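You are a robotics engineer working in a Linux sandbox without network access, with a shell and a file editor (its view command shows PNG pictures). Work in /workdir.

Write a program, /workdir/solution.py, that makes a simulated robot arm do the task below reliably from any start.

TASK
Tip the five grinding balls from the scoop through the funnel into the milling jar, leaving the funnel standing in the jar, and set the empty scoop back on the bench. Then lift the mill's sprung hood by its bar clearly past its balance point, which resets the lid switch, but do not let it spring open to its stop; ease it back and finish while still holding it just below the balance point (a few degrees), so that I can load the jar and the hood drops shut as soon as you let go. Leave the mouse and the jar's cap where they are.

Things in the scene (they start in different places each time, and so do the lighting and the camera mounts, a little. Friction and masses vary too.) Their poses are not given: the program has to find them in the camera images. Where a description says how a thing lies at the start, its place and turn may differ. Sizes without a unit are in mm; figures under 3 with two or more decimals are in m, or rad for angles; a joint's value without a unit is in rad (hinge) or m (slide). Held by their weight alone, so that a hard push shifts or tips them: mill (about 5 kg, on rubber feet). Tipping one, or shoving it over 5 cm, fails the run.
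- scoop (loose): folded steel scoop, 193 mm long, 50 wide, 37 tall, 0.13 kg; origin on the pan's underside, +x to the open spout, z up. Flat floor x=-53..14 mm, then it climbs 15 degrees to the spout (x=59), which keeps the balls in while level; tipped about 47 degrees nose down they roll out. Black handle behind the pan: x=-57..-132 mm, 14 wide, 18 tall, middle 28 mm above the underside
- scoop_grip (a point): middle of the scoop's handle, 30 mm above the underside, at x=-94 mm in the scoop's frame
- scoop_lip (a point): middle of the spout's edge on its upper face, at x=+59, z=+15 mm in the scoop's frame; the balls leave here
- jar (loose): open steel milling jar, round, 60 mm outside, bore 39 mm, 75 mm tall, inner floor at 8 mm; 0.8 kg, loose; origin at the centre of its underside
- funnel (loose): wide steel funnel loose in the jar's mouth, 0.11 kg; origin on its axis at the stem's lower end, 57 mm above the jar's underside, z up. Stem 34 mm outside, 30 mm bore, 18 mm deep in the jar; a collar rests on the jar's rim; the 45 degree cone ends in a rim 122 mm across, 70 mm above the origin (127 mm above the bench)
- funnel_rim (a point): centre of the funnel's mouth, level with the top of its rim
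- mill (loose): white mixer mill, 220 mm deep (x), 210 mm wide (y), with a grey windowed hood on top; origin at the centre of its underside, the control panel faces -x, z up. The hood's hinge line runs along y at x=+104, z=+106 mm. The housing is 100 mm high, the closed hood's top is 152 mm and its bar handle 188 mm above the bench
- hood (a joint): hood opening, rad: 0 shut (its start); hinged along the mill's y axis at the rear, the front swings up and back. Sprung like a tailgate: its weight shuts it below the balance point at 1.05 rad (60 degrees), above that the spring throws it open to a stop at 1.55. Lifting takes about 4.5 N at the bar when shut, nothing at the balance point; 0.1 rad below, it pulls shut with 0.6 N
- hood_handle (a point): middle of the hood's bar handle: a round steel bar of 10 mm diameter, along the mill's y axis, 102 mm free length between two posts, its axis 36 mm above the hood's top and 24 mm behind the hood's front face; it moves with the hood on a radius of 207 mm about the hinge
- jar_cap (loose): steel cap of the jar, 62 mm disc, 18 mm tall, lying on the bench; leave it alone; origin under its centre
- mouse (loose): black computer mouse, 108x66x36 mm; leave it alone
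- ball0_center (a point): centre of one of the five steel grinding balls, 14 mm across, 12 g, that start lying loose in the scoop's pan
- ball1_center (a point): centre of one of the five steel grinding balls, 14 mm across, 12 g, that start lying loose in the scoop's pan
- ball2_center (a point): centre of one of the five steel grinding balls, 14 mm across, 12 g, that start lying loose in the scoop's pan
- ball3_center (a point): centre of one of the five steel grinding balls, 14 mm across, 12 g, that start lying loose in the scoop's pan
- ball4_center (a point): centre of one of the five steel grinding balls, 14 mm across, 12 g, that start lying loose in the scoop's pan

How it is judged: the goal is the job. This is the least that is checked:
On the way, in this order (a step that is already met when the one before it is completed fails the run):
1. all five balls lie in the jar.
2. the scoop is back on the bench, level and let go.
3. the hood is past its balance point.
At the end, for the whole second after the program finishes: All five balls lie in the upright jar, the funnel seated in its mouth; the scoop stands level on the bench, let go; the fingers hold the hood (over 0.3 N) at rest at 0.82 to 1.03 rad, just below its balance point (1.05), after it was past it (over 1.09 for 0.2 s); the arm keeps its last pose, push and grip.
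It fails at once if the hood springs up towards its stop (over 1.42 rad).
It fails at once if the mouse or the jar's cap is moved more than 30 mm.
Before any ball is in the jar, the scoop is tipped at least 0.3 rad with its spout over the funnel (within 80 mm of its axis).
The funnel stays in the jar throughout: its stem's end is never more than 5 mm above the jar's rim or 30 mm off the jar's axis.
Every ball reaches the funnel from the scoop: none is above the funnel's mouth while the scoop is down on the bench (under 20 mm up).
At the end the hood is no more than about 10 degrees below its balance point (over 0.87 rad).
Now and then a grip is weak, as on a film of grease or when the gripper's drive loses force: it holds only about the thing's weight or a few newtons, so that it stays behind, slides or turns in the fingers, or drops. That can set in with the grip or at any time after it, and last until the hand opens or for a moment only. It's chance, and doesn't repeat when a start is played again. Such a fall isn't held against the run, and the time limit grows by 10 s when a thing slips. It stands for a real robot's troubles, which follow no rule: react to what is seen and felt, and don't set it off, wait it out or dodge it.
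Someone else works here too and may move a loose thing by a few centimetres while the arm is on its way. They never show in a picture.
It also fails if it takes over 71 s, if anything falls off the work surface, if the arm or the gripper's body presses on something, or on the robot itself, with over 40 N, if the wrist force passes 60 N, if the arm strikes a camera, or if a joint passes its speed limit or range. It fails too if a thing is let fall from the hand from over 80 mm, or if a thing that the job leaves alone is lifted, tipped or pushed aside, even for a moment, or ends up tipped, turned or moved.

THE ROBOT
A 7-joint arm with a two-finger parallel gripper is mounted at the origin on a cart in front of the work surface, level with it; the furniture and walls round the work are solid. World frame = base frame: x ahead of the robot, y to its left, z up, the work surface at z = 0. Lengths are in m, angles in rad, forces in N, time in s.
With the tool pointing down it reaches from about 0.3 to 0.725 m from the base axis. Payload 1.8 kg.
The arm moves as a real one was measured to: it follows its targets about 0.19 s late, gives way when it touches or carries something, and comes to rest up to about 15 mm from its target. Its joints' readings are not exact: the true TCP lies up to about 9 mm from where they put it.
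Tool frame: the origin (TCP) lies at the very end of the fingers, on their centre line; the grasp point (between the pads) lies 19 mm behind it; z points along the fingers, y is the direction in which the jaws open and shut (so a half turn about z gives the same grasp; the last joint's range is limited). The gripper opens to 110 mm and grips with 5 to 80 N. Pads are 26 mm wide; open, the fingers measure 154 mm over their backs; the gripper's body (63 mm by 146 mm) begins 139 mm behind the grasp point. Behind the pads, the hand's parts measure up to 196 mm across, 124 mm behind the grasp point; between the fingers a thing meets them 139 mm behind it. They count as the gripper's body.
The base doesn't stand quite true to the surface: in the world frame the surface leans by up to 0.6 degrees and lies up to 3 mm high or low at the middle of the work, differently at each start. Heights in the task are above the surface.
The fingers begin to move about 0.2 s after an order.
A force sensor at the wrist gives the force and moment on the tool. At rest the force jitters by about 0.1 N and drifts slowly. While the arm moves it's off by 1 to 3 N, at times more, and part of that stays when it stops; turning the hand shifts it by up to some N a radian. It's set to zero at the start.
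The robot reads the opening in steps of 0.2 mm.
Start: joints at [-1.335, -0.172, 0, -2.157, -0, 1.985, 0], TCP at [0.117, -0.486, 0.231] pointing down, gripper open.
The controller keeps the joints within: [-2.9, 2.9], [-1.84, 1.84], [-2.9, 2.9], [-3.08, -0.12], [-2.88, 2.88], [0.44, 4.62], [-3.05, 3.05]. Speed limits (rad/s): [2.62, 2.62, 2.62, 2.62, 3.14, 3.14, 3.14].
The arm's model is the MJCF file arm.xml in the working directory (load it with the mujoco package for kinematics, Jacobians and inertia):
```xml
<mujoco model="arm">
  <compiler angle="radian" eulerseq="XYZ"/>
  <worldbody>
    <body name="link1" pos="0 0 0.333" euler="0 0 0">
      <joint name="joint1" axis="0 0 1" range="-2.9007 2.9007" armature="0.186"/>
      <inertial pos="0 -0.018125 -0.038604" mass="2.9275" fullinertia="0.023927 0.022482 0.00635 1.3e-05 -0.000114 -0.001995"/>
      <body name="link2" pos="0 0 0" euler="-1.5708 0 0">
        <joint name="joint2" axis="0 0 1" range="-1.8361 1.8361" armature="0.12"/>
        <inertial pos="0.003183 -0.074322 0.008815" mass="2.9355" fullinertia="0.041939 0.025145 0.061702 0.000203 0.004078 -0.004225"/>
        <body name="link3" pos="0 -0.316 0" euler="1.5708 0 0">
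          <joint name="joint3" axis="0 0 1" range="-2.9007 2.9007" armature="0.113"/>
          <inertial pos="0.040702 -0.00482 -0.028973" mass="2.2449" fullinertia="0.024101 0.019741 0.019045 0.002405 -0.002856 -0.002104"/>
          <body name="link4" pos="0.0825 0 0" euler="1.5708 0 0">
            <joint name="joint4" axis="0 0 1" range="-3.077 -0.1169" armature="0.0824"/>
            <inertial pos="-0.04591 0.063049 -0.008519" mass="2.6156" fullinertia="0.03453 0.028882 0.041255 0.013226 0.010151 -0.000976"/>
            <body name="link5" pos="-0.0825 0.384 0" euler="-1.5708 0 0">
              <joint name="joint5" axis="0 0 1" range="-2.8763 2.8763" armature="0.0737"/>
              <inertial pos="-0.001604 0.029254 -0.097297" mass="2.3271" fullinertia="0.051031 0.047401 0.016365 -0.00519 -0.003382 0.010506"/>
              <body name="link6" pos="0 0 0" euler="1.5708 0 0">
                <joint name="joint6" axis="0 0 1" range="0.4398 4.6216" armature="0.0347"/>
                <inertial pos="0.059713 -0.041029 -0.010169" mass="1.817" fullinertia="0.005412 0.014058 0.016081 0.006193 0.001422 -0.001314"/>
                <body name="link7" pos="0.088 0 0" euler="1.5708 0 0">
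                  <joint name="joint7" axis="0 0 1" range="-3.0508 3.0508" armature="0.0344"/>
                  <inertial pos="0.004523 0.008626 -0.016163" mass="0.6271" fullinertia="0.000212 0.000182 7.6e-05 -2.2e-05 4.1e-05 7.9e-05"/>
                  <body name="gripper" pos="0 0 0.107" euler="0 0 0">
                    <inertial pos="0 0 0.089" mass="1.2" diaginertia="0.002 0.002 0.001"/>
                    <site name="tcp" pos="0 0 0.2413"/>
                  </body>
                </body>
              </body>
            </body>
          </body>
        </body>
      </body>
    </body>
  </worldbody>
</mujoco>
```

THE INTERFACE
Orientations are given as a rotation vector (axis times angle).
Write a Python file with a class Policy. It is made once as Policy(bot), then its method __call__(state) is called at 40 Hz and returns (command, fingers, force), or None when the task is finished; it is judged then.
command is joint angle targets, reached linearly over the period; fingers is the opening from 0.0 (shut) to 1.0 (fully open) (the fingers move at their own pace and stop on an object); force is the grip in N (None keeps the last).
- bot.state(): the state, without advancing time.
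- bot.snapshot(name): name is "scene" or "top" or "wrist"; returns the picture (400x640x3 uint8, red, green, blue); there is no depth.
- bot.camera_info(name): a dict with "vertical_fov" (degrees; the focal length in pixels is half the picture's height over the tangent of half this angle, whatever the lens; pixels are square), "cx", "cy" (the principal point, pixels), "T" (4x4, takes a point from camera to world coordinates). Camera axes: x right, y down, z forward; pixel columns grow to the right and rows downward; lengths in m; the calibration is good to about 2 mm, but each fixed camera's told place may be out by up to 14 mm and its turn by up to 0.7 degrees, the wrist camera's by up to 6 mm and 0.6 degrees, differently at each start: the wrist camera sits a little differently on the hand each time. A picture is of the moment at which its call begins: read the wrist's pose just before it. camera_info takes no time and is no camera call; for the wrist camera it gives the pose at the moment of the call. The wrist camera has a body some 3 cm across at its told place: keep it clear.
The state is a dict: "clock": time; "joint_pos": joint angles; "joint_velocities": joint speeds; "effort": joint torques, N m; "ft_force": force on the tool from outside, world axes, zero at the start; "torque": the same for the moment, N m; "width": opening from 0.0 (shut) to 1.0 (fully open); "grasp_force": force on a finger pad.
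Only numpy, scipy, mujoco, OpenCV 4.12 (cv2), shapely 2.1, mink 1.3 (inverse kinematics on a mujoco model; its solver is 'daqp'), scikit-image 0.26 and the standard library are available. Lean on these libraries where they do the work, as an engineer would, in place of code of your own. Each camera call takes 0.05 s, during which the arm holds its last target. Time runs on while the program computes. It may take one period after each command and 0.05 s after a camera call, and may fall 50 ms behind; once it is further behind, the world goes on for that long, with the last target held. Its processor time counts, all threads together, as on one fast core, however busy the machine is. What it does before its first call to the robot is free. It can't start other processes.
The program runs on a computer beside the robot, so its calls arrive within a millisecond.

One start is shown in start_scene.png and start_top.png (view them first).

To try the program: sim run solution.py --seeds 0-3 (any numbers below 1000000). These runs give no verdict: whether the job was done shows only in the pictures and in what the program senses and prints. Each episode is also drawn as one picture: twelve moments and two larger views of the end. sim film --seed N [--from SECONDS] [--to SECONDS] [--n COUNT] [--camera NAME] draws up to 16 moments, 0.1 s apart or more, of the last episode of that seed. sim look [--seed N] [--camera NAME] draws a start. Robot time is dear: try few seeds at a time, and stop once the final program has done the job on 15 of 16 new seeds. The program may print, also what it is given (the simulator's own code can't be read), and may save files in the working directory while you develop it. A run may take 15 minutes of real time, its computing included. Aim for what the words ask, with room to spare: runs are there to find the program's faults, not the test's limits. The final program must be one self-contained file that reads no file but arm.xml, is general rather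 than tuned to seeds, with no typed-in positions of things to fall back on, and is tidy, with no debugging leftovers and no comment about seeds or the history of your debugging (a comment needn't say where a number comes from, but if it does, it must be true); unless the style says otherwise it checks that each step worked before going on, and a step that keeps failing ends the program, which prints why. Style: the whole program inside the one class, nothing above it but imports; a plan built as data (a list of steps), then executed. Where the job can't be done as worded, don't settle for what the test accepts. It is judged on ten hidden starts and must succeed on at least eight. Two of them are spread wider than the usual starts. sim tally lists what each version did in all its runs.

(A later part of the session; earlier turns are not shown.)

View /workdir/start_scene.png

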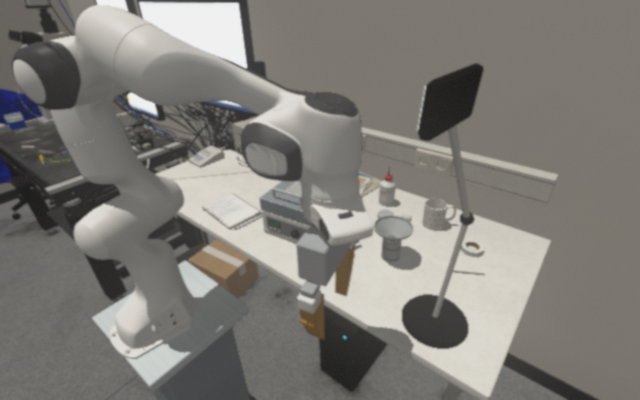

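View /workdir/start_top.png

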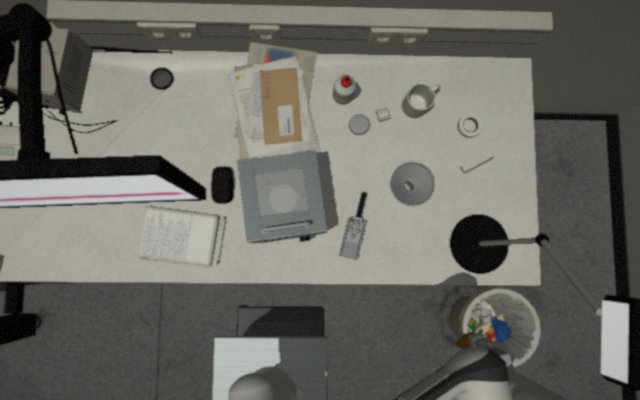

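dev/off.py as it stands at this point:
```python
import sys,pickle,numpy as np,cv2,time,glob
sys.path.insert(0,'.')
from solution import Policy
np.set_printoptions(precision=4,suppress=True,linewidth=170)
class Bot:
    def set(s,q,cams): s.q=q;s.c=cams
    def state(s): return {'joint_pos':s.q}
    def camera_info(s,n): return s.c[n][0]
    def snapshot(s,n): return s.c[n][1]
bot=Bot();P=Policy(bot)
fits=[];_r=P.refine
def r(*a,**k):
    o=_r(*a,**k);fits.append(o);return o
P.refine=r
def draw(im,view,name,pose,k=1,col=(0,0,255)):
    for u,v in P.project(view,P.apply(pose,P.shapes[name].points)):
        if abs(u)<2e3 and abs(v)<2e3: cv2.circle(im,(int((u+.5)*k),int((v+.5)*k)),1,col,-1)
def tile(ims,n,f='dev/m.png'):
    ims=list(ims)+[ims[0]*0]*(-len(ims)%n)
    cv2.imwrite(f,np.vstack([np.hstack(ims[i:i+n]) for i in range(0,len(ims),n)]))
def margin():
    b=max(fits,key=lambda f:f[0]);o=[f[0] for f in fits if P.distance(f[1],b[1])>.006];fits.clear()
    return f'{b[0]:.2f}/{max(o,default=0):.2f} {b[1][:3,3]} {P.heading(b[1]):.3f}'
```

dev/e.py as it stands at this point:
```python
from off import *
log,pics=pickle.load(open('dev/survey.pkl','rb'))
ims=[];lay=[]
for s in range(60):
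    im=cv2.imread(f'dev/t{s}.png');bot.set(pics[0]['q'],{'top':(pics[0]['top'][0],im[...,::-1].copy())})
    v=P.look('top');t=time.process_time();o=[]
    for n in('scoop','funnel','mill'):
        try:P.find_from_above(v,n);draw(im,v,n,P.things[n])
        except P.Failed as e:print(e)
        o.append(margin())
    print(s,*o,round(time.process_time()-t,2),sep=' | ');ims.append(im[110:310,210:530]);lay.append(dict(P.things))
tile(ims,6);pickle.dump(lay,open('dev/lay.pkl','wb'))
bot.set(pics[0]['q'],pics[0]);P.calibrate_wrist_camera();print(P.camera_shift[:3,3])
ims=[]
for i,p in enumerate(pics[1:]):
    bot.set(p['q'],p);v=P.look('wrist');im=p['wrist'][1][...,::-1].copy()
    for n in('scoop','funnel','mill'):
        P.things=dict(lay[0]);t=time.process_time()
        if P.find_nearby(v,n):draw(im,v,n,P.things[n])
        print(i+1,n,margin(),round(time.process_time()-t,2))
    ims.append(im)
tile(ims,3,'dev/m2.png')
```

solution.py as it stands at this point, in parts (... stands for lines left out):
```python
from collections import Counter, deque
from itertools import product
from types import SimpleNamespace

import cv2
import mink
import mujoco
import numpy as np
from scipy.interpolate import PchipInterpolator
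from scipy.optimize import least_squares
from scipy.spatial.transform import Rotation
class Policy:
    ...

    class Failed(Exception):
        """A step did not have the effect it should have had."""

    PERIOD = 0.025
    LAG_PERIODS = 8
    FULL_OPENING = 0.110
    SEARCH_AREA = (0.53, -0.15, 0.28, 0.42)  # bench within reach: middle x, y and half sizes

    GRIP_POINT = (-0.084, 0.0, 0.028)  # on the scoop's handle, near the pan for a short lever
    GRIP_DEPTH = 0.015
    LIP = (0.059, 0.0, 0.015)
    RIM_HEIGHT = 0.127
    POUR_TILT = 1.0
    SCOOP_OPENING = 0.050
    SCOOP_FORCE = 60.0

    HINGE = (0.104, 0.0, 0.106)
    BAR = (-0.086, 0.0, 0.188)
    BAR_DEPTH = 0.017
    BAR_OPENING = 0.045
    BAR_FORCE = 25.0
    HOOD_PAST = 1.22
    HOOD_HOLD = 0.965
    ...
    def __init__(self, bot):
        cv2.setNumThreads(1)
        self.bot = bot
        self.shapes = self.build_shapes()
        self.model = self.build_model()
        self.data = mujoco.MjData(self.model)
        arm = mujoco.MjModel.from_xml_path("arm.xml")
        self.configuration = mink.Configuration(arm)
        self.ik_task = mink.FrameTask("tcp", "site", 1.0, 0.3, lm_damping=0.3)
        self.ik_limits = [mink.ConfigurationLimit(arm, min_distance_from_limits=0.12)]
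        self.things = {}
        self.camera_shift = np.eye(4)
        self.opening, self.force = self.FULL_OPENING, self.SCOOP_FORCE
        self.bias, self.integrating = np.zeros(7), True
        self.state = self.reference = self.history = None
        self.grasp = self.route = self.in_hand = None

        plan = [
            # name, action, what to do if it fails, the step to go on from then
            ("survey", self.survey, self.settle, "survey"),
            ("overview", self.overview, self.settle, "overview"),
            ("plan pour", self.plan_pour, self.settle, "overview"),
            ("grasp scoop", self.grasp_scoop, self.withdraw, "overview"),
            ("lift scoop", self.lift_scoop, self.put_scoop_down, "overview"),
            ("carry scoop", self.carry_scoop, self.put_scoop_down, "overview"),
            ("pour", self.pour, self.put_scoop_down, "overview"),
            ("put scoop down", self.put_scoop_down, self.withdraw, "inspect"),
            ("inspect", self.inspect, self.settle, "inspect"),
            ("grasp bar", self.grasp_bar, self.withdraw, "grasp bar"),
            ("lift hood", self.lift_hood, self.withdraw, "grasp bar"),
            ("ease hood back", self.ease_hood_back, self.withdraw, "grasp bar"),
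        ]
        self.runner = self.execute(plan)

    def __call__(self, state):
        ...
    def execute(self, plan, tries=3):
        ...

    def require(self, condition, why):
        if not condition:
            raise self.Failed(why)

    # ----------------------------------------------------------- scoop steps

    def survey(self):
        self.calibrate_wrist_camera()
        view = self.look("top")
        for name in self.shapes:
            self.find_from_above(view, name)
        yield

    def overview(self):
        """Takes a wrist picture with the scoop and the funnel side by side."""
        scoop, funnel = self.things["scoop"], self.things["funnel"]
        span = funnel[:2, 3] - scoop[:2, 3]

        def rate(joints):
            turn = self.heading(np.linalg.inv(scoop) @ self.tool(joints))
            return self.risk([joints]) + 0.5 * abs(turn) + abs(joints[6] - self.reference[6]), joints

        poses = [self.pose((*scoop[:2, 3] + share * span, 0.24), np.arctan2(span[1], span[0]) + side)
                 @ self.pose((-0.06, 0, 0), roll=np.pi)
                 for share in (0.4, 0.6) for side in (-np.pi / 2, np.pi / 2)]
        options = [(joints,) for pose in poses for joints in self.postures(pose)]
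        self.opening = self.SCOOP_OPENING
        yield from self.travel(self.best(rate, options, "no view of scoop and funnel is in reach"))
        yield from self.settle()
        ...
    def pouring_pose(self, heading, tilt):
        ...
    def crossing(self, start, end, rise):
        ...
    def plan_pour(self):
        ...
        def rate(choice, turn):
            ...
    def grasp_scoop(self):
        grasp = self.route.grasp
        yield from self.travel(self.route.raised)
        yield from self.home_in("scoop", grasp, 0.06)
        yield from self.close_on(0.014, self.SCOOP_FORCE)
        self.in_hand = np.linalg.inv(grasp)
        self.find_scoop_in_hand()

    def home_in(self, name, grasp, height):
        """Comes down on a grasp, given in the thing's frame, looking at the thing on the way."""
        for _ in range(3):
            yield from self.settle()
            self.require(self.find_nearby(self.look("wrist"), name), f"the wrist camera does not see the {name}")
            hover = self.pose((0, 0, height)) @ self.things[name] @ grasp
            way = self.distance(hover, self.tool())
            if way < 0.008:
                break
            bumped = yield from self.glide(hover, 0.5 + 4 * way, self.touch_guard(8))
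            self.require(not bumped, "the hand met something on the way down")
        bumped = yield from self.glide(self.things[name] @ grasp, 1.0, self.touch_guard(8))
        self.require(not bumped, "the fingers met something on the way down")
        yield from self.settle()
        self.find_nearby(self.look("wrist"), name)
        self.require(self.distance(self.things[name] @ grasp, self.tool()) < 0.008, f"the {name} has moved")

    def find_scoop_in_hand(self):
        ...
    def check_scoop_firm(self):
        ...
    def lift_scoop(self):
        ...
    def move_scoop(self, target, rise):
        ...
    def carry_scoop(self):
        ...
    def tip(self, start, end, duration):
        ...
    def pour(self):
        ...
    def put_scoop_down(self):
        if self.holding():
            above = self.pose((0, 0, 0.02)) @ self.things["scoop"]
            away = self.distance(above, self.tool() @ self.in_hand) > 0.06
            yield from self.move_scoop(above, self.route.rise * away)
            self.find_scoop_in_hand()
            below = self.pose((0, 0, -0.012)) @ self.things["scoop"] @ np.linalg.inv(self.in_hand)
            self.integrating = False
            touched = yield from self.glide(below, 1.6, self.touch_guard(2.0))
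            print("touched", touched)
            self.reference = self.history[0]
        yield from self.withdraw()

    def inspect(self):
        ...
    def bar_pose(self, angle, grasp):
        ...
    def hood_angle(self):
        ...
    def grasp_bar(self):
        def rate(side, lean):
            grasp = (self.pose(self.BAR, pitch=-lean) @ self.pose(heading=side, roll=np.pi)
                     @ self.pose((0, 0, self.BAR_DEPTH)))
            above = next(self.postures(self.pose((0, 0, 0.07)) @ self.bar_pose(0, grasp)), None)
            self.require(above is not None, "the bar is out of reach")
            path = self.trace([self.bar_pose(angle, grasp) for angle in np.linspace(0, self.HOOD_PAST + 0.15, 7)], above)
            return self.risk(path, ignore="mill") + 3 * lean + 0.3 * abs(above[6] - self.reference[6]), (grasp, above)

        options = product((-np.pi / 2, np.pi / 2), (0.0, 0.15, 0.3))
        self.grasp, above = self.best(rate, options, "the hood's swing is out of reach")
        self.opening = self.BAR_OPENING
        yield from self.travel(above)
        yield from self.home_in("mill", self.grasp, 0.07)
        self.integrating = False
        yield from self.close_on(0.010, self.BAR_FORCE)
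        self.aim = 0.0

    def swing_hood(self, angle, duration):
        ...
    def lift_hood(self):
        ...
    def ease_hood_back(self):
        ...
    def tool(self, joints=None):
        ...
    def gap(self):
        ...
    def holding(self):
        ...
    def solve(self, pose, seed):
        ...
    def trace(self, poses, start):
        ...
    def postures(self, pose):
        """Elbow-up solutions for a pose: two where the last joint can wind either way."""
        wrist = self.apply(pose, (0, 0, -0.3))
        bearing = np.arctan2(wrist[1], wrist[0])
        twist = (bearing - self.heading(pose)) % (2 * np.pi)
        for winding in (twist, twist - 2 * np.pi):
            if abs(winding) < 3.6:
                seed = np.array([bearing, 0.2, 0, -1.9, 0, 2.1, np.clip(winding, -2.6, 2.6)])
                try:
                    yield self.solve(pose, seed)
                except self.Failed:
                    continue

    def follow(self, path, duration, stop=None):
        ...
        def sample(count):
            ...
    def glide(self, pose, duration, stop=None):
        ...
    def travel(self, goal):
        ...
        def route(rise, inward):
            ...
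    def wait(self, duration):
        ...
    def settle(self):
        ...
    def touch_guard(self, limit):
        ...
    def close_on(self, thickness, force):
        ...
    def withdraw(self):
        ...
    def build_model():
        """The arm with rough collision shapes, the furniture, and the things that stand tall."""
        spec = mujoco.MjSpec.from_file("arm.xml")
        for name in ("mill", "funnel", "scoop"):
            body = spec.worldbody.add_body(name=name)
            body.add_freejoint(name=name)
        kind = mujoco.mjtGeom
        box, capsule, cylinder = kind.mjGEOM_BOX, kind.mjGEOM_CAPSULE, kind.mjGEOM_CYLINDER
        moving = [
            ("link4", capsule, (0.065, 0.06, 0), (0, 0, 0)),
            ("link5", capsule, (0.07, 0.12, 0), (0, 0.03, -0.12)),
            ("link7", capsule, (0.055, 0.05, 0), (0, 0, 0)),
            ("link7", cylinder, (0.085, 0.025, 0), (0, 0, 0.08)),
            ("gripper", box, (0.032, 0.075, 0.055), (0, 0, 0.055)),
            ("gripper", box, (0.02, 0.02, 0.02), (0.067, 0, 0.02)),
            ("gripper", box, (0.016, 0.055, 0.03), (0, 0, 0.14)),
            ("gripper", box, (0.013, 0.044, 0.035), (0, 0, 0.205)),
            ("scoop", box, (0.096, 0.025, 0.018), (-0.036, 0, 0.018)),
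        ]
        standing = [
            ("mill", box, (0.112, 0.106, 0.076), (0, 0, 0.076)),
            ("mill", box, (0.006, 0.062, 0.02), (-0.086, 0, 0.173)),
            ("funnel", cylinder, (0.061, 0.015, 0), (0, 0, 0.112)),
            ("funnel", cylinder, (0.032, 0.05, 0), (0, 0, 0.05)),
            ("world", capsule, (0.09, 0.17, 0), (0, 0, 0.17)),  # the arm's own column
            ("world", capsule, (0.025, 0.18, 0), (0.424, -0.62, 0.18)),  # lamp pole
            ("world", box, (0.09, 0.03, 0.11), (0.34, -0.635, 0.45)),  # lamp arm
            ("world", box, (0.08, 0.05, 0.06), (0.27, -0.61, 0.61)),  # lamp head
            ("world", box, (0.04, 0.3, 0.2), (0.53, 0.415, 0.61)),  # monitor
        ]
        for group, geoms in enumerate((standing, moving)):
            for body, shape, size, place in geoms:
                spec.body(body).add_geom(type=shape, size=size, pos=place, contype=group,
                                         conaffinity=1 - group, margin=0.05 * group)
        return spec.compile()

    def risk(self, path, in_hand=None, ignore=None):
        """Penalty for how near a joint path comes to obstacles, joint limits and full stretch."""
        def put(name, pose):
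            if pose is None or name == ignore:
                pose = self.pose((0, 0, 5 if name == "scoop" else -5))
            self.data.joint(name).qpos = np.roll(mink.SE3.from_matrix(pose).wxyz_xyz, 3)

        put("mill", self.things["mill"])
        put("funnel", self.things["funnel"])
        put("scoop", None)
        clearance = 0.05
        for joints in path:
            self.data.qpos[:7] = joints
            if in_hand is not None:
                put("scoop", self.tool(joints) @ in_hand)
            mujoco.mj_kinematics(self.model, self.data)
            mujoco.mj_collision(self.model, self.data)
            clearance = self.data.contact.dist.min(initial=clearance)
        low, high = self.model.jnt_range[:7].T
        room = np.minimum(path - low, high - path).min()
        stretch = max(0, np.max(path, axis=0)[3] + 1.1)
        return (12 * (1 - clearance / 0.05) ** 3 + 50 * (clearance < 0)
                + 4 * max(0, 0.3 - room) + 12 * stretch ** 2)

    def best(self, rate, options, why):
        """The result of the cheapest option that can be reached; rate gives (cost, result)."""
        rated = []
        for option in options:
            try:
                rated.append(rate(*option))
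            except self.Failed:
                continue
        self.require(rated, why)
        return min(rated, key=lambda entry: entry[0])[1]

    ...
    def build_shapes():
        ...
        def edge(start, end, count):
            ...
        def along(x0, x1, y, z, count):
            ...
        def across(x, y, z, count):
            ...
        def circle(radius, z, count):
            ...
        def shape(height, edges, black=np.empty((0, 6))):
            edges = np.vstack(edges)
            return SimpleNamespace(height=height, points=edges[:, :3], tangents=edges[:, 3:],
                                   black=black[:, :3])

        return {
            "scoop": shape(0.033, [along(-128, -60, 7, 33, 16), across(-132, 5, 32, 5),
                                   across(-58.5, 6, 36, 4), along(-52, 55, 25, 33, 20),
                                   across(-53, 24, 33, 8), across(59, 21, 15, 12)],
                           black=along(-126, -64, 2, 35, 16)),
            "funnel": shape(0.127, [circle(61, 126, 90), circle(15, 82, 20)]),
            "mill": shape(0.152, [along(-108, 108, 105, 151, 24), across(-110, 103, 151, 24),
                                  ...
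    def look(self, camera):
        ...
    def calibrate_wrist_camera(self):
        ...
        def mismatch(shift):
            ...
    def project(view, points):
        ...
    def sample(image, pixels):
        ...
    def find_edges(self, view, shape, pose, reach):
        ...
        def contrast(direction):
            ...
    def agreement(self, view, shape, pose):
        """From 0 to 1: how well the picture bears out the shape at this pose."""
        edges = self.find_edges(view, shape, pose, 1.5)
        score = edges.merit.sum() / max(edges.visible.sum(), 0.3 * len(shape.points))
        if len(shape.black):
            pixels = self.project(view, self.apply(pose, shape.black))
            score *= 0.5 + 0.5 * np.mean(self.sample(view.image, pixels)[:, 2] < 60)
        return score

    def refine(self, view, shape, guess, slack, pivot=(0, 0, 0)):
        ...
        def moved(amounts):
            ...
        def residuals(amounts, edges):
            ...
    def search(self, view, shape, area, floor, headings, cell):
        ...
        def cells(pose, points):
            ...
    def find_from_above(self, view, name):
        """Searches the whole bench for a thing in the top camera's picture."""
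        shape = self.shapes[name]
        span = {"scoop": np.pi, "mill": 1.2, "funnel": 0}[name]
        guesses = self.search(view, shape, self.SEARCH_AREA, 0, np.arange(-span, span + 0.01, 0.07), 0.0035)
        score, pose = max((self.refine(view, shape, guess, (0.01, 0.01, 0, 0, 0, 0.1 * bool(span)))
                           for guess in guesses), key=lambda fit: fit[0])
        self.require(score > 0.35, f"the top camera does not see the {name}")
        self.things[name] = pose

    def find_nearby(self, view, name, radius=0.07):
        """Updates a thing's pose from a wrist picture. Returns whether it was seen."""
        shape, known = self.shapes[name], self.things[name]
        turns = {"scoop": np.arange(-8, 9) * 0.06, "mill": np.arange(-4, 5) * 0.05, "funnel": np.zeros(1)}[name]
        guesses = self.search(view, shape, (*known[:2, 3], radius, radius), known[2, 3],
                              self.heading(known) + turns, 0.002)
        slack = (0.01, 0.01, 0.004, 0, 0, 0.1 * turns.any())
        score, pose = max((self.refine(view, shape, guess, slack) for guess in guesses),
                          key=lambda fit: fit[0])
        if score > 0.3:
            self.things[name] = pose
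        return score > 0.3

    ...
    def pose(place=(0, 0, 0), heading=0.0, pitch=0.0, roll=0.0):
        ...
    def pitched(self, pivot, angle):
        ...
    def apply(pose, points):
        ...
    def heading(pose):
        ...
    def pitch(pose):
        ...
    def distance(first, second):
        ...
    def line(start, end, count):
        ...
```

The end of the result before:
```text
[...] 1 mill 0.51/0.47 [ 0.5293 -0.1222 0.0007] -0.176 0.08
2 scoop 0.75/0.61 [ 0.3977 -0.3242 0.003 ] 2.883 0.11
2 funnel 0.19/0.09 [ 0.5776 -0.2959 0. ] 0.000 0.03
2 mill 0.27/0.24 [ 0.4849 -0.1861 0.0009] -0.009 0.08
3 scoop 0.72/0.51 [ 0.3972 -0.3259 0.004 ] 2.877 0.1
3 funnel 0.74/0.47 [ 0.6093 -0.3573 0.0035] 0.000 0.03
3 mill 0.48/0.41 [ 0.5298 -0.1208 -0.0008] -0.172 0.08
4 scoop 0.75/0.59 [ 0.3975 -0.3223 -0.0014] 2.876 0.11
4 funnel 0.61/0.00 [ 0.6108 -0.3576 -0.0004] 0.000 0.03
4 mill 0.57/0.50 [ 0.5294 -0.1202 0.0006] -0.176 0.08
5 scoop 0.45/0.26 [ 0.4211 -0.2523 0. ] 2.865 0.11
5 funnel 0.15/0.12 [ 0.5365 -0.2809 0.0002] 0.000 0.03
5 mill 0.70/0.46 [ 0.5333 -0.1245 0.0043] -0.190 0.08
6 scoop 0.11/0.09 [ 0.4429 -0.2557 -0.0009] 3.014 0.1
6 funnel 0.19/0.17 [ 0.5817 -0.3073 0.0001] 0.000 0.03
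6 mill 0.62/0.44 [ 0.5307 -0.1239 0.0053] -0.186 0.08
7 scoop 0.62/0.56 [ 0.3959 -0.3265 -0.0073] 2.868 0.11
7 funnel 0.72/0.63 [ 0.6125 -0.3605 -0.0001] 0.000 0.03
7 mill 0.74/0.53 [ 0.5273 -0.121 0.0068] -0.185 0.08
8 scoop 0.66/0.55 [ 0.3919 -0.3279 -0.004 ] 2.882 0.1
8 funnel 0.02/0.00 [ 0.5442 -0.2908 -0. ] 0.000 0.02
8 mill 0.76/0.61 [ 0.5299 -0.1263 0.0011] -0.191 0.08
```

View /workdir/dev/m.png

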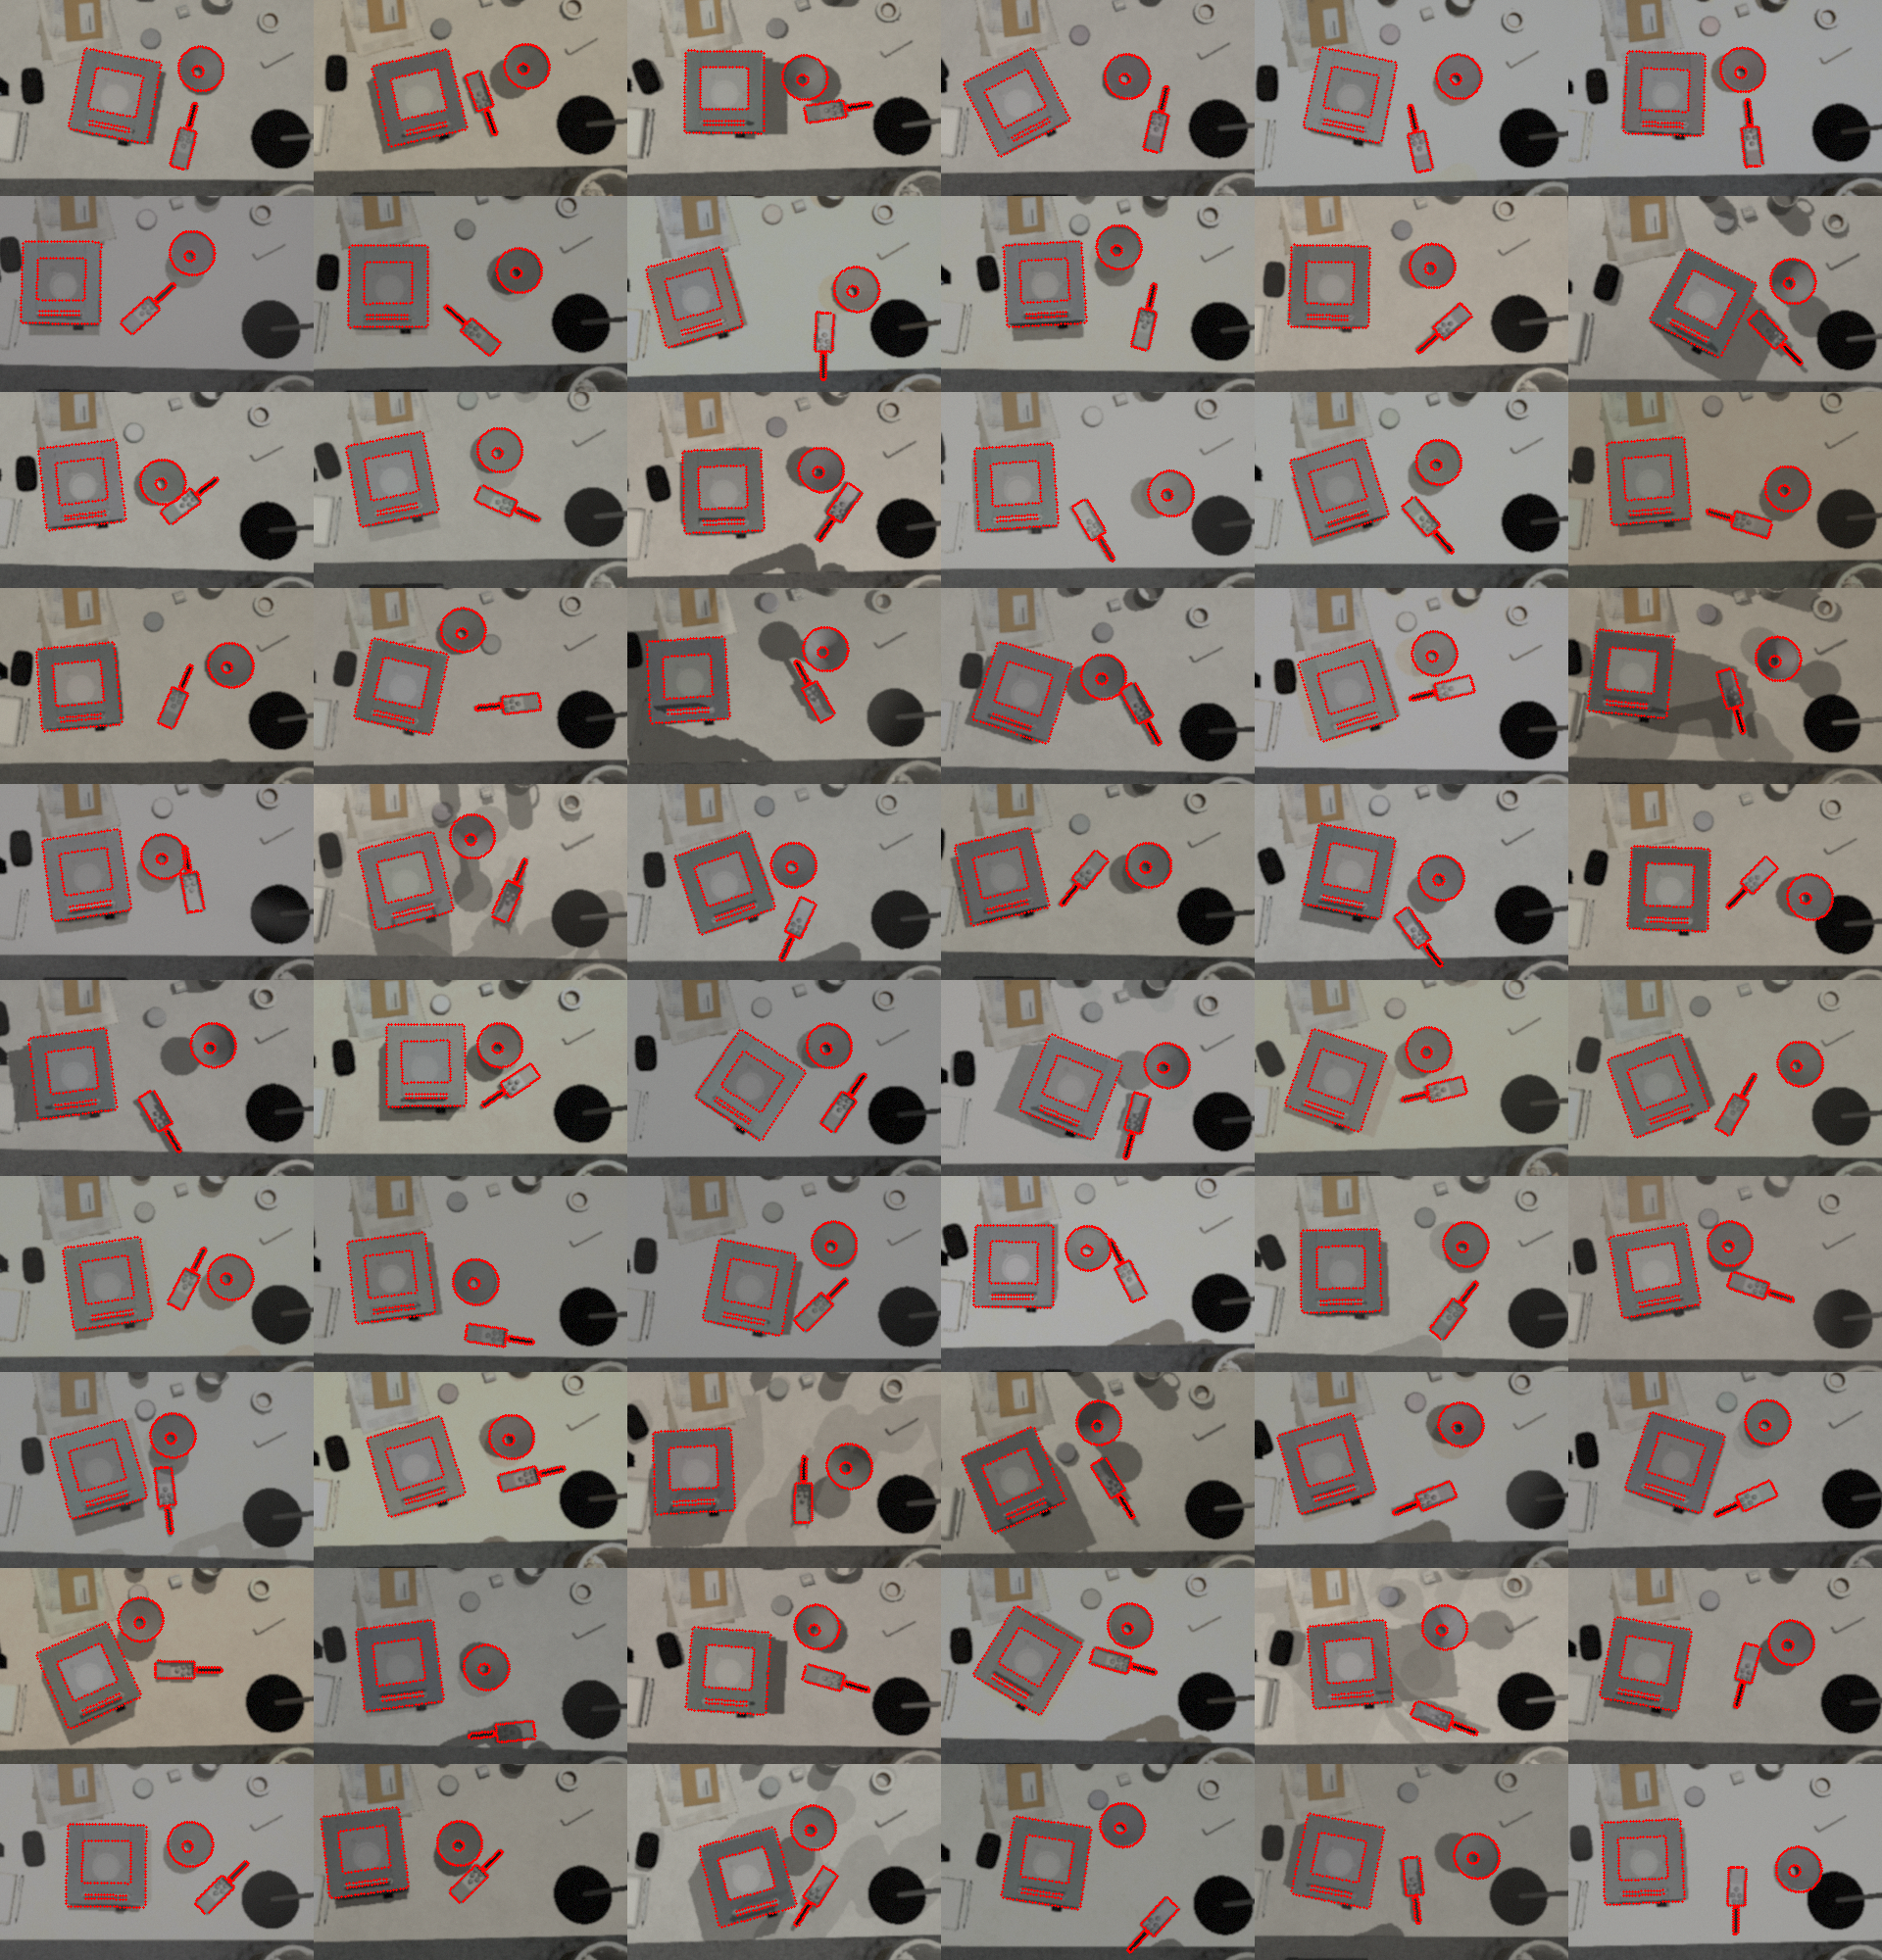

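```bash
cd /workdir; cat > dev/ed.py <<'E'
import re
class Ed:
    def __enter__(s): s.s=open('/workdir/solution.py').read(); return s
    def __exit__(s,t,*a):
        if t is None: open('/workdir/solution.py','w').write(s.s)
    def r(s,a,b):
        assert s.s.count(a)==1,(s.s.count(a),a); s.s=s.s.replace(a,b)
    def m(s,name,text):
        k=re.search(r'^    def '+name+r'\(.*?(?=^    (?:def |@|# ---)|\Z)',s.s,re.S|re.M); assert k,name
        s.s=s.s[:k.start()]+(text.strip('\n')+'\n\n' if text else '')+s.s[k.end():]
E
cat > dev/x.py <<'E'
from ed import Ed
with Ed() as e:
    e.r("SCOOP_OPENING = 0.050","SCOOP_OPENING = 0.038")
    e.r('''            ("gripper", box, (0.016, 0.055, 0.03), (0, 0, 0.14)),
            ("gripper", box, (0.013, 0.044, 0.035), (0, 0, 0.205)),
            ("scoop", box, (0.096, 0.025, 0.018), (-0.036, 0, 0.018)),
''','''            ("gripper", box, (0.016, 0.061, 0.025), (0, 0, 0.131)),
            ("gripper", box, (0.013, 0.051, 0.015), (0, 0, 0.171)),
            ("gripper", box, (0.013, 0.04, 0.027), (0, 0, 0.213)),
            ("scoop", box, (0.057, 0.025, 0.017), (0.003, 0, 0.017)),
            ("scoop", box, (0.04, 0.007, 0.009), (-0.093, 0, 0.028)),
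''')
    e.r('''            ("world", capsule, (0.025, 0.18''','''            ("world", cylinder, (0.09, 0.01, 0), (0.424, -0.604, 0.01)),  # lamp foot
            ("world", capsule, (0.025, 0.18''')
    e.r('''            ("world", capsule, (0.09, 0.17''','''            ("cap", cylinder, (0.036, 0.01, 0), (0, 0, 0.01)),
            ("world", capsule, (0.09, 0.17''')
    e.r('("mill", "funnel", "scoop"):','("mill", "funnel", "cap", "scoop"):')
    e.r("the furniture, and the things that stand tall","the fixed furniture, and the things near the work")
    e.r('''        put("mill", self.things["mill"])
        put("funnel", self.things["funnel"])
''','''        for name in ("mill", "funnel", "cap"):
            put(name, self.things.get(name))
''')
    e.r('''            "mill": shape(''','''            "cap": shape(0.018, [circle(31, 17, 40)]),
            "mill": shape(''')
    e.r('{"scoop": np.pi, "mill": 1.2, "funnel": 0}[name]','{"scoop": np.pi, "mill": 1.2}.get(name, 0)')
    e.r('''        self.require(score > 0.35, f"the top camera does not see the {name}")
        self.things[name] = pose
''','''        if score > 0.3:
            self.things[name] = pose
        return score > 0.3
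''')
    e.r("in the top camera's picture.","in the top picture. Returns whether it was seen.")
    e.r("score *= 0.5 + 0.5 * np.mean","score *= 0.3 + 0.7 * np.mean")
    e.m('survey','''
    def survey(self):
        self.calibrate_wrist_camera()
        view = self.look("top")
        for name in ("scoop", "funnel", "mill"):
            self.require(self.find_from_above(view, name), f"the top camera does not see the {name}")
        self.find_from_above(view, "cap")
        yield

    def look_closer(self):
        """Refines scoop and funnel, and takes the top camera's error out of the other things too."""
        before = dict(self.things)
        yield from self.overview()
        error = min((self.things[name][:3, 3] - before[name][:3, 3] for name in ("scoop", "funnel")),
                    key=np.linalg.norm)
        for name in before.keys() - {"scoop", "funnel"}:
            self.things[name] = self.pose(error * (1, 1, 0)) @ before[name]
''')
    e.r('''("overview", self.overview, self.settle, "overview"),''','''("look closer", self.look_closer, self.settle, "overview"),
            ("make room", self.make_room, self.withdraw, "overview"),''')
    e.s=e.s.replace('"overview"),','"look closer"),')
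    e.m('plan_pour','''
    def handle_grasp(self, lean, sway=0.0):
        """The tool in the scoop's frame, leaning back over the handle and swayed to the side."""
        return (self.pose(self.GRIP_POINT, roll=sway) @ self.pose(pitch=-lean, roll=np.pi)
                @ self.pose((0, 0, self.GRIP_DEPTH)))

    def upright_grasps(self, scoop, leans=(0.0, 0.2, 0.4, 0.6)):
        """(risk, lean, raised posture) for each grasp that lifts the scoop straight up."""
        grasps = []
        for lean in leans:
            grasp = self.handle_grasp(lean)
            for raised in self.postures(self.pose((0, 0, 0.155)) @ scoop @ grasp):
                with suppress(self.Failed):
                    path = self.trace(self.line(self.tool(raised), scoop @ grasp, 3), raised)
                    grasps.append((self.risk(path, np.linalg.inv(grasp)), lean, raised))
        return grasps

    def crowding(self, scoop, *leans):
        return min((grasp[0] for grasp in self.upright_grasps(scoop, *leans)), default=np.inf)

    def plan_shift(self):
        """A slanting grasp and a short level move that bring the scoop into the clear."""
        scoop = self.things["scoop"]
        places = []
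        for length, bearing in product((0.035, 0.07), np.arange(8) * np.pi / 4):
            place = self.pose((length * np.cos(bearing), length * np.sin(bearing), 0)) @ scoop
            if place[0, 3] > self.BENCH_EDGE + 0.07:
                places.append((self.crowding(place, (0.0, 0.3)) + 20 * length, place))

        def rate(choice, lean, sway):
            cost, place = choice
            grasp = self.handle_grasp(lean, sway)
            back = self.pose((0, 0, -0.15))
            raised = min(self.postures(scoop @ grasp @ back), key=lambda joints: abs(joints[6]), default=None)
            self.require(raised is not None, "the scoop is out of reach")
            down = self.trace(self.line(self.tool(raised), scoop @ grasp, 3), raised)
            over = self.trace(self.line(scoop @ grasp, place @ self.handle_grasp(lean), 2), down[-1])
            cost += self.risk(down) + self.risk(over[1:], np.linalg.inv(self.handle_grasp(lean)))
            return cost + 8 * abs(sway) + 2 * abs(lean), (place, lean, grasp, raised)

        options = product(sorted(places, key=lambda choice: choice[0])[:2], (-0.4, -0.2, 0.0, 0.3),
                          (-0.4, -0.2, 0.0, 0.2, 0.4))
        return self.best(rate, options, "there is no room to take the scoop")

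    def make_room(self):
        """Shifts the scoop first if it lies too close to the funnel or the mill to be lifted out."""
        if self.crowding(self.things["scoop"]) < self.TOO_TIGHT:
            return
        place, lean, grasp, raised = self.plan_shift()
        yield from self.travel(raised)
        yield from self.home_in("scoop", grasp, -0.07 * self.tool(raised)[:3, 2])
        yield from self.close_on(0.014, self.SCOOP_FORCE)
        self.in_hand = np.linalg.inv(self.handle_grasp(lean))
        yield from self.glide(self.pose((0, 0, 0.015)) @ self.tool(self.reference), 0.4)
        self.things["scoop"] = place
        yield from self.put_scoop_down()

    def plan_pour(self):
        """Picks the hand's lean on the handle together with the side to pour from."""
        scoop = self.things["scoop"]
        grasps = [(risk + 3 * abs(lean - 0.45), self.handle_grasp(lean), raised)
                  for risk, lean, raised in self.upright_grasps(scoop)]

        def rate(choice, turn):
            cost, grasp, raised = choice
            heading, in_hand = self.heading(scoop) + turn, np.linalg.inv(grasp)
            tipping = [self.pouring_pose(heading, tilt) @ grasp for tilt in np.linspace(0, self.POUR_TILT + 0.1, 4)]
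            for rise in (0.0, 0.06):
                carry = self.trace(self.crossing(self.tool(raised), tipping[0], rise), raised)
                carry_risk = self.risk(carry, in_hand, ignore="funnel")
                if carry_risk < 4:
                    break
            pour = self.trace(tipping[1:], carry[-1])
            effort = np.abs(np.diff(np.vstack([carry, pour]), axis=0)).max(axis=1).sum()
            cost += carry_risk + self.risk(pour, in_hand, ignore="funnel") + 0.6 * effort + 10 * rise
            return cost, SimpleNamespace(grasp=grasp, raised=raised, heading=heading, rise=rise)

        options = product(sorted(grasps, key=lambda choice: choice[0])[:5], np.linspace(-3, 3, 15))
        self.route = self.best(rate, options, "no way to pour is in reach")
        yield
''')
    e.r('self.home_in("scoop", grasp, 0.06)','self.home_in("scoop", grasp, (0, 0, 0.06))')
    e.r('self.home_in("mill", self.grasp, 0.07)','self.home_in("mill", self.grasp, (0, 0, 0.07))')
    e.r('name, grasp, height):','name, grasp, standoff):')
    e.r('hover = self.pose((0, 0, height))','hover = self.pose(standoff)')
    e.r('''            away = self.distance(above, self.tool() @ self.in_hand) > 0.06
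            yield from self.move_scoop(above, self.route.rise * away)''','''            aloft = (self.tool() @ self.in_hand)[2, 3] > 0.08
            yield from self.move_scoop(above, self.route.rise if aloft else 0)''')
    e.r('''                try:
                    yield self.solve(pose, seed)
                except self.Failed:
                    continue
''','''                with suppress(self.Failed):
                    yield self.solve(pose, seed)
''')
    e.r('''            try:
                rated.append(rate(*option))
            except self.Failed:
                continue
''','''            with suppress(self.Failed):
                rated.append(rate(*option))
''')
    e.r('from itertools','from contextlib import suppress\nfrom itertools')
    e.r('''half sizes
''','''half sizes
    BENCH_EDGE = 0.30
    TOO_TIGHT = 8.0  # the risk of a path with about 6 mm of clearance
''')
E
python dev/x.py; cat > dev/g.py <<'E'
from off import *
from multiprocessing import Pool
lay=pickle.load(open('dev/lay.pkl','rb'))
Q0=np.array([-1.335,-.172,0,-2.157,0,1.985,0])
b=P.best;costs=[]
def best(rate,o,w):
    c=[]
    def r(*a):
        x=rate(*a);c.append(x[0]);return x
    x=b(r,o,w);costs.append(min(c));return x
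P.best=best
def one(s):
    P.things=dict(lay[s]);P.reference=Q0;P.state={'joint_pos':Q0};o=f'{s} '
    try:
        costs.clear();next(P.overview());o+=f'ov {costs[0]:.1f} {costs[1]:.1f} '
        t=time.process_time();c=P.crowding(P.things['scoop']);o+=f'crowd {c:.1f} '
        if c>P.TOO_TIGHT:
            pl,lean,g,r=P.plan_shift();P.things['scoop']=pl;o+=f'SHIFT {costs[-1]:.1f} lean {lean} sway {g[1,2]:.1f} t{time.process_time()-t:.1f} '
        t=time.process_time();next(P.plan_pour());r=P.route
        o+=f'pour {costs[-1]:.1f} lean {r.grasp[0,2]:.1f} head {P.heading(P.things["scoop"]):.1f}>{r.heading:.1f} rise {r.rise} q3,7 {r.raised[[2,6]].round(1)} t{time.process_time()-t:.1f} '
        next(P.grasp_bar());o+=f'bar {costs[-2]:.1f} {P.grasp[0,2]:.2f} {P.grasp[1,0]:.0f}'
    except P.Failed as e:o+='FAIL '+str(e)
    return o
with Pool(4) as p:print('\n'.join(p.map(one,range(len(lay)))))
E
OMP_NUM_THREADS=1 OPENBLAS_NUM_THREADS=1 python dev/g.py
```

```text
0 ov 2.1 0.7 crowd 2.4 pour 9.2 lean 0.2 head 2.9>1.1 rise 0.0 q3,7 [ 1.4 -2.9] t0.2 bar 0.5 -0.00 -1
1 ov 1.1 1.1 crowd 2.0 pour 14.3 lean 0.0 head 0.3>1.2 rise 0.0 q3,7 [-0.  -0.9] t0.2 bar 0.3 -0.00 -1
2 ov 1.6 0.7 crowd 6.6 pour 8.2 lean 0.2 head 1.7>1.3 rise 0.0 q3,7 [ 0.  -2.5] t0.1 bar 0.4 -0.00 -1
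3 ov 1.6 0.7 crowd 7.3 pour 9.8 lean 0.0 head 2.9>3.7 rise 0.0 q3,7 [-0.   2.7] t0.1 bar 63.5 0.30 -1
4 ov 2.0 0.8 crowd 11.1 SHIFT 5.7 lean -0.4 sway -0.2 t0.1 pour 6.5 lean 0.0 head -2.9>-2.5 rise 0.0 q3,7 [-0.   2.4] t0.1 bar 0.4 0.00 1
5 ov 1.8 0.7 crowd 5.0 pour 132.2 lean 0.0 head -3.1>-1.8 rise 0.06 q3,7 [-0.   2.5] t0.2 bar 0.4 -0.00 -1
6 ov 2.1 0.7 crowd 2.9 pour 5.6 lean 0.0 head 2.3>1.0 rise 0.0 q3,7 [ 0.  -2.7] t0.1 bar 70.7 0.00 1
7 ov 1.7 1.0 crowd 4.5 pour 16.5 lean 0.0 head -2.3>-1.9 rise 0.0 q3,7 [-0.   1.9] t0.1 bar 3.0 -0.00 -1
8 ov 2.3 1.1 crowd 5.6 pour 81.3 lean 0.0 head -0.1>-2.6 rise 0.0 q3,7 [-0.  -0.7] t0.2 bar 72.4 0.30 -1
9 ov 1.8 0.7 crowd 0.2 pour 11.4 lean 0.0 head 2.9>4.2 rise 0.06 q3,7 [-0.   2.8] t0.1 bar 0.4 -0.00 -1
10 ov 0.8 0.7 crowd 0.0 pour 2.7 lean 0.2 head -0.9>0.9 rise 0.0 q3,7 [-0.   0.3] t0.2 bar 2.6 0.00 1
11 ov 2.1 1.5 crowd 0.6 pour 22.9 lean 0.0 head 0.8>1.2 rise 0.06 q3,7 [-0.  -1.6] t0.2 bar 0.4 0.00 1
12 ov 1.7 0.7 crowd 63.4 SHIFT 5.1 lean 0.0 sway -0.2 t0.2 pour 3.7 lean 0.0 head 2.2>1.4 rise 0.0 q3,7 [ 0.  -2.9] t0.1 bar 2.0 0.30 -1
13 ov 2.4 3.2 crowd 0.5 pour 2.2 lean 0.2 head 1.1>1.1 rise 0.0 q3,7 [ 0. -2.] t0.2 bar 4.2 0.30 -1
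14 ov 0.3 0.7 crowd 0.9 pour 4.2 lean 0.0 head -0.6>1.1 rise 0.0 q3,7 [-0.  -0.1] t0.2 bar 0.4 -0.00 -1
15 ov 1.1 0.6 crowd 0.0 pour 2.6 lean 0.6 head 0.5>0.1 rise 0.0 q3,7 [ 0.1 -1.9] t0.2 bar 4.5 0.30 -1
16 ov 2.2 1.1 crowd 0.1 pour 2.0 lean 0.2 head 0.7>1.1 rise 0.0 q3,7 [ 0.  -1.6] t0.2 bar 2.5 0.30 -1
17 ov 2.0 1.1 crowd 1.0 pour 4.1 lean 0.0 head -1.9>-2.7 rise 0.0 q3,7 [-0.   1.4] t0.2 bar 2.2 0.15 -1
18 ov 2.4 0.8 crowd 10.7 SHIFT 4.5 lean -0.4 sway -0.0 t0.2 pour 159.2 lean 0.2 head 2.7>4.0 rise 0.0 q3,7 [-0.4  2.9] t0.1 bar 2.9 0.30 -1
19 ov 0.7 0.7 crowd 0.0 pour 3.4 lean 0.0 head -1.5>-1.9 rise 0.06 q3,7 [-0.   0.9] t0.2 bar 0.4 0.00 1
20 ov 1.7 1.0 crowd 96.8 SHIFT 73.3 lean -0.4 sway 0.4 t0.1 pour 69.1 lean 0.0 head -2.7>-2.2 rise 0.0 q3,7 [-0.   2.1] t0.1 bar 76.8 0.30 -1
21 ov 0.5 0.7 crowd 62.1 SHIFT 1.2 lean 0.0 sway -0.0 t0.1 pour 2.0 lean 0.2 head 0.5>0.9 rise 0.0 q3,7 [ 0.  -1.5] t0.2 bar 0.5 0.00 1
22 ov 0.6 0.8 crowd 11.4 SHIFT 10.4 lean 0.3 sway 0.4 t0.1 pour 4.0 lean 0.2 head -1.3>1.2 rise 0.0 q3,7 [-0.   0.9] t0.2 bar 1.0 0.15 -1
23 ov 1.2 0.8 crowd 0.0 pour 2.6 lean 0.0 head 0.3>1.1 rise 0.0 q3,7 [-0.  -0.8] t0.1 bar 64.8 0.30 -1
24 ov 1.4 0.7 crowd 96.8 SHIFT 78.5 lean -0.4 sway -0.4 t0.1 pour 129.5 lean 0.0 head -3.0>-2.1 rise 0.06 q3,7 [0.  2.4] t0.1 bar 1.2 0.15 -1
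25 ov 1.8 0.7 crowd 0.9 pour 4.2 lean 0.0 head 2.7>1.4 rise 0.0 q3,7 [ 1.1 -2.9] t0.1 bar 0.9 0.15 -1
26 ov 1.4 0.7 crowd 2.4 pour 4.9 lean 0.2 head -0.4>0.8 rise 0.0 q3,7 [ 0.  -0.2] t0.2 bar 0.8 0.15 -1
27 ov 0.8 0.7 crowd 9.8 SHIFT 4.1 lean -0.2 sway 0.2 t0.1 pour 4.5 lean 0.0 head -0.7>1.0 rise 0.0 q3,7 [-0.   0.4] t0.2 bar 88.5 0.30 -1
28 ov 2.0 0.7 crowd 0.1 pour 1.9 lean 0.6 head 0.6>0.2 rise 0.0 q3,7 [ 0.1 -2.1] t0.2 bar 0.5 0.00 1
29 ov 0.2 0.7 crowd 454.1 SHIFT 5.9 lean 0.0 sway 0.2 t0.1 pour 8.0 lean 0.0 head -0.8>-2.9 rise 0.0 q3,7 [-0.   0.3] t0.2 bar 0.4 -0.00 -1
30 ov 1.7 0.7 crowd 0.0 pour 3.1 lean 0.0 head 0.5>1.0 rise 0.0 q3,7 [-0.  -1.2] t0.2 bar 8.0 0.30 -1
31 ov 0.4 0.9 crowd 4.1 pour 7.3 lean 0.0 head -1.0>1.2 rise 0.0 q3,7 [-0.   0.4] t0.2 bar 0.7 -0.00 -1
32 ov 2.0 0.7 crowd 4.7 pour 8.1 lean 0.0 head 2.5>1.2 rise 0.0 q3,7 [ 0.9 -2.9] t0.1 bar 0.4 0.00 1
33 ov 2.4 0.9 crowd 2.7 pour 146.2 lean 0.0 head -0.3>1.0 rise 0.06 q3,7 [-0.  -0.5] t0.2 bar 0.4 0.00 1
34 ov 0.7 0.7 crowd 6.4 pour 10.5 lean 0.2 head -1.3>1.2 rise 0.0 q3,7 [-0.   1.1] t0.2 bar 0.8 0.00 1
35 ov 2.3 0.6 crowd 1.4 pour 91.6 lean 0.2 head 2.6>4.3 rise 0.0 q3,7 [-0.8  2.9] t0.2 bar 1.4 0.30 -1
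36 ov 2.1 0.7 crowd 97.5 SHIFT 98.5 lean 0.0 sway 0.2 t0.2 pour 16.8 lean 0.0 head 2.7>3.5 rise 0.06 q3,7 [-0.8  2.9] t0.1 bar 0.4 -0.00 -1
37 ov 2.2 0.6 crowd 0.0 pour 1.7 lean 0.2 head 1.4>1.0 rise 0.0 q3,7 [ 0.  -2.4] t0.2 bar 4.0 0.30 -1
38 ov 2.4 0.7 crowd 8.1 SHIFT 6.2 lean -0.4 sway -0.4 t0.2 pour 12.6 lean 0.2 head 2.3>4.0 rise 0.0 q3,7 [-0.8  2.9] t0.2 bar 0.4 -0.00 -1
39 ov 1.2 0.7 crowd 93.4 SHIFT 11.6 lean -0.4 sway -0.4 t0.1 pour 4.8 lean 0.0 head -2.7>-2.7 rise 0.0 q3,7 [-0.   2.1] t0.2 bar 4.0 0.00 1
40 ov 2.2 0.7 crowd 4.0 pour 7.6 lean 0.0 head 2.5>1.2 rise 0.0 q3,7 [ 1.  -2.9] t0.1 bar 0.5 -0.00 -1
41 ov 1.8 0.7 crowd 8.3 SHIFT 0.8 lean 0.0 sway -0.0 t0.1 pour 1.7 lean 0.2 head 1.3>1.3 rise 0.0 q3,7 [ 0.  -2.1] t0.2 bar 1.4 0.15 -1
42 ov 2.2 0.8 crowd 5.6 pour 7.7 lean 0.2 head 0.1>1.0 rise 0.0 q3,7 [ 0.  -0.9] t0.2 bar 0.4 -0.00 -1
43 ov 2.2 1.0 crowd 1.6 pour 4.6 lean 0.0 head 1.8>0.9 rise 0.0 q3,7 [ 0.  -2.5] t0.1 bar 0.3 -0.00 -1
44 ov 2.3 1.2 crowd 73.0 SHIFT 8.9 lean 0.0 sway 0.4 t0.1 pour 3.7 lean 0.6 head 3.1>4.4 rise 0.0 q3,7 [-0.   2.8] t0.1 bar 63.9 0.30 -1
45 ov 1.9 0.8 crowd 2.0 pour 3.5 lean 0.4 head 0.5>1.0 rise 0.0 q3,7 [ 0.1 -1.7] t0.2 bar 63.3 0.30 -1
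46 ov 1.8 1.1 crowd 0.0 pour 5.0 lean 0.0 head -1.2>-2.0 rise 0.0 q3,7 [-0.   0.7] t0.1 bar 63.6 0.30 -1
47 ov 1.5 1.0 crowd 8.0 pour 16.4 lean 0.0 head -1.2>-2.0 rise 0.0 q3,7 [-0.   0.6] t0.2 bar 0.4 0.00 1
48 ov 1.7 0.7 crowd 0.0 pour 1.0 lean 0.4 head 1.6>1.1 rise 0.0 q3,7 [ 0.  -2.4] t0.2 bar 1.7 0.30 -1
49 ov 0.7 0.6 crowd 0.0 pour 2.9 lean 0.4 head -1.5>0.2 rise 0.0 q3,7 [-0.   1.3] t0.2 bar 1.2 0.15 -1
50 ov 2.1 0.9 crowd 0.6 pour 3.1 lean 0.0 head 1.3>1.3 rise 0.0 q3,7 [-0. -2.] t0.2 bar 0.4 -0.00 -1
51 ov 1.8 2.6 crowd 7.8 pour 14.9 lean 0.2 head 1.3>0.9 rise 0.0 q3,7 [ 0. -2.] t0.2 bar 1.8 0.00 1
52 ov 2.2 1.3 crowd 0.0 pour 2.5 lean 0.0 head 1.2>1.2 rise 0.0 q3,7 [-0. -2.] t0.2 bar 0.4 -0.00 -1
53 ov 1.4 1.1 crowd 8.5 SHIFT 0.8 lean 0.0 sway -0.0 t0.1 pour 3.2 lean 0.4 head -0.3>-2.0 rise 0.0 q3,7 [-0.  -0.4] t0.1 bar 0.9 -0.00 -1
54 ov 1.9 0.7 crowd 1.7 pour 5.3 lean 0.0 head 2.3>1.5 rise 0.0 q3,7 [ 0.5 -2.9] t0.1 bar 0.4 -0.00 -1
55 ov 2.3 0.7 crowd 63.1 SHIFT 10.6 lean 0.3 sway -0.4 t0.2 pour 3.5 lean 0.2 head 2.3>1.1 rise 0.0 q3,7 [ 0.1 -2.9] t0.1 bar 119.7 0.30 -1
56 ov 1.3 0.7 crowd 93.2 SHIFT 74.1 lean -0.4 sway 0.4 t0.1 pour 3.5 lean 0.2 head -0.6>1.1 rise 0.0 q3,7 [ 0.  -0.3] t0.2 bar 0.3 -0.00 -1
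57 ov 0.7 0.7 crowd 0.0 pour 2.5 lean 0.2 head -0.8>1.0 rise 0.0 q3,7 [ 0.  -0.1] t0.1 bar 0.5 -0.00 -1
58 ov 1.0 0.7 crowd 0.0 pour 4.3 lean 0.6 head 0.1>0.1 rise 0.0 q3,7 [-0.  -1.5] t0.2 bar 0.4 0.00 1
59 ov 1.1 0.6 crowd 0.0 pour 3.4 lean 0.6 head -0.1>-0.1 rise 0.0 q3,7 [-0.  -1.4] t0.2 bar 4.3 0.15 -1
```

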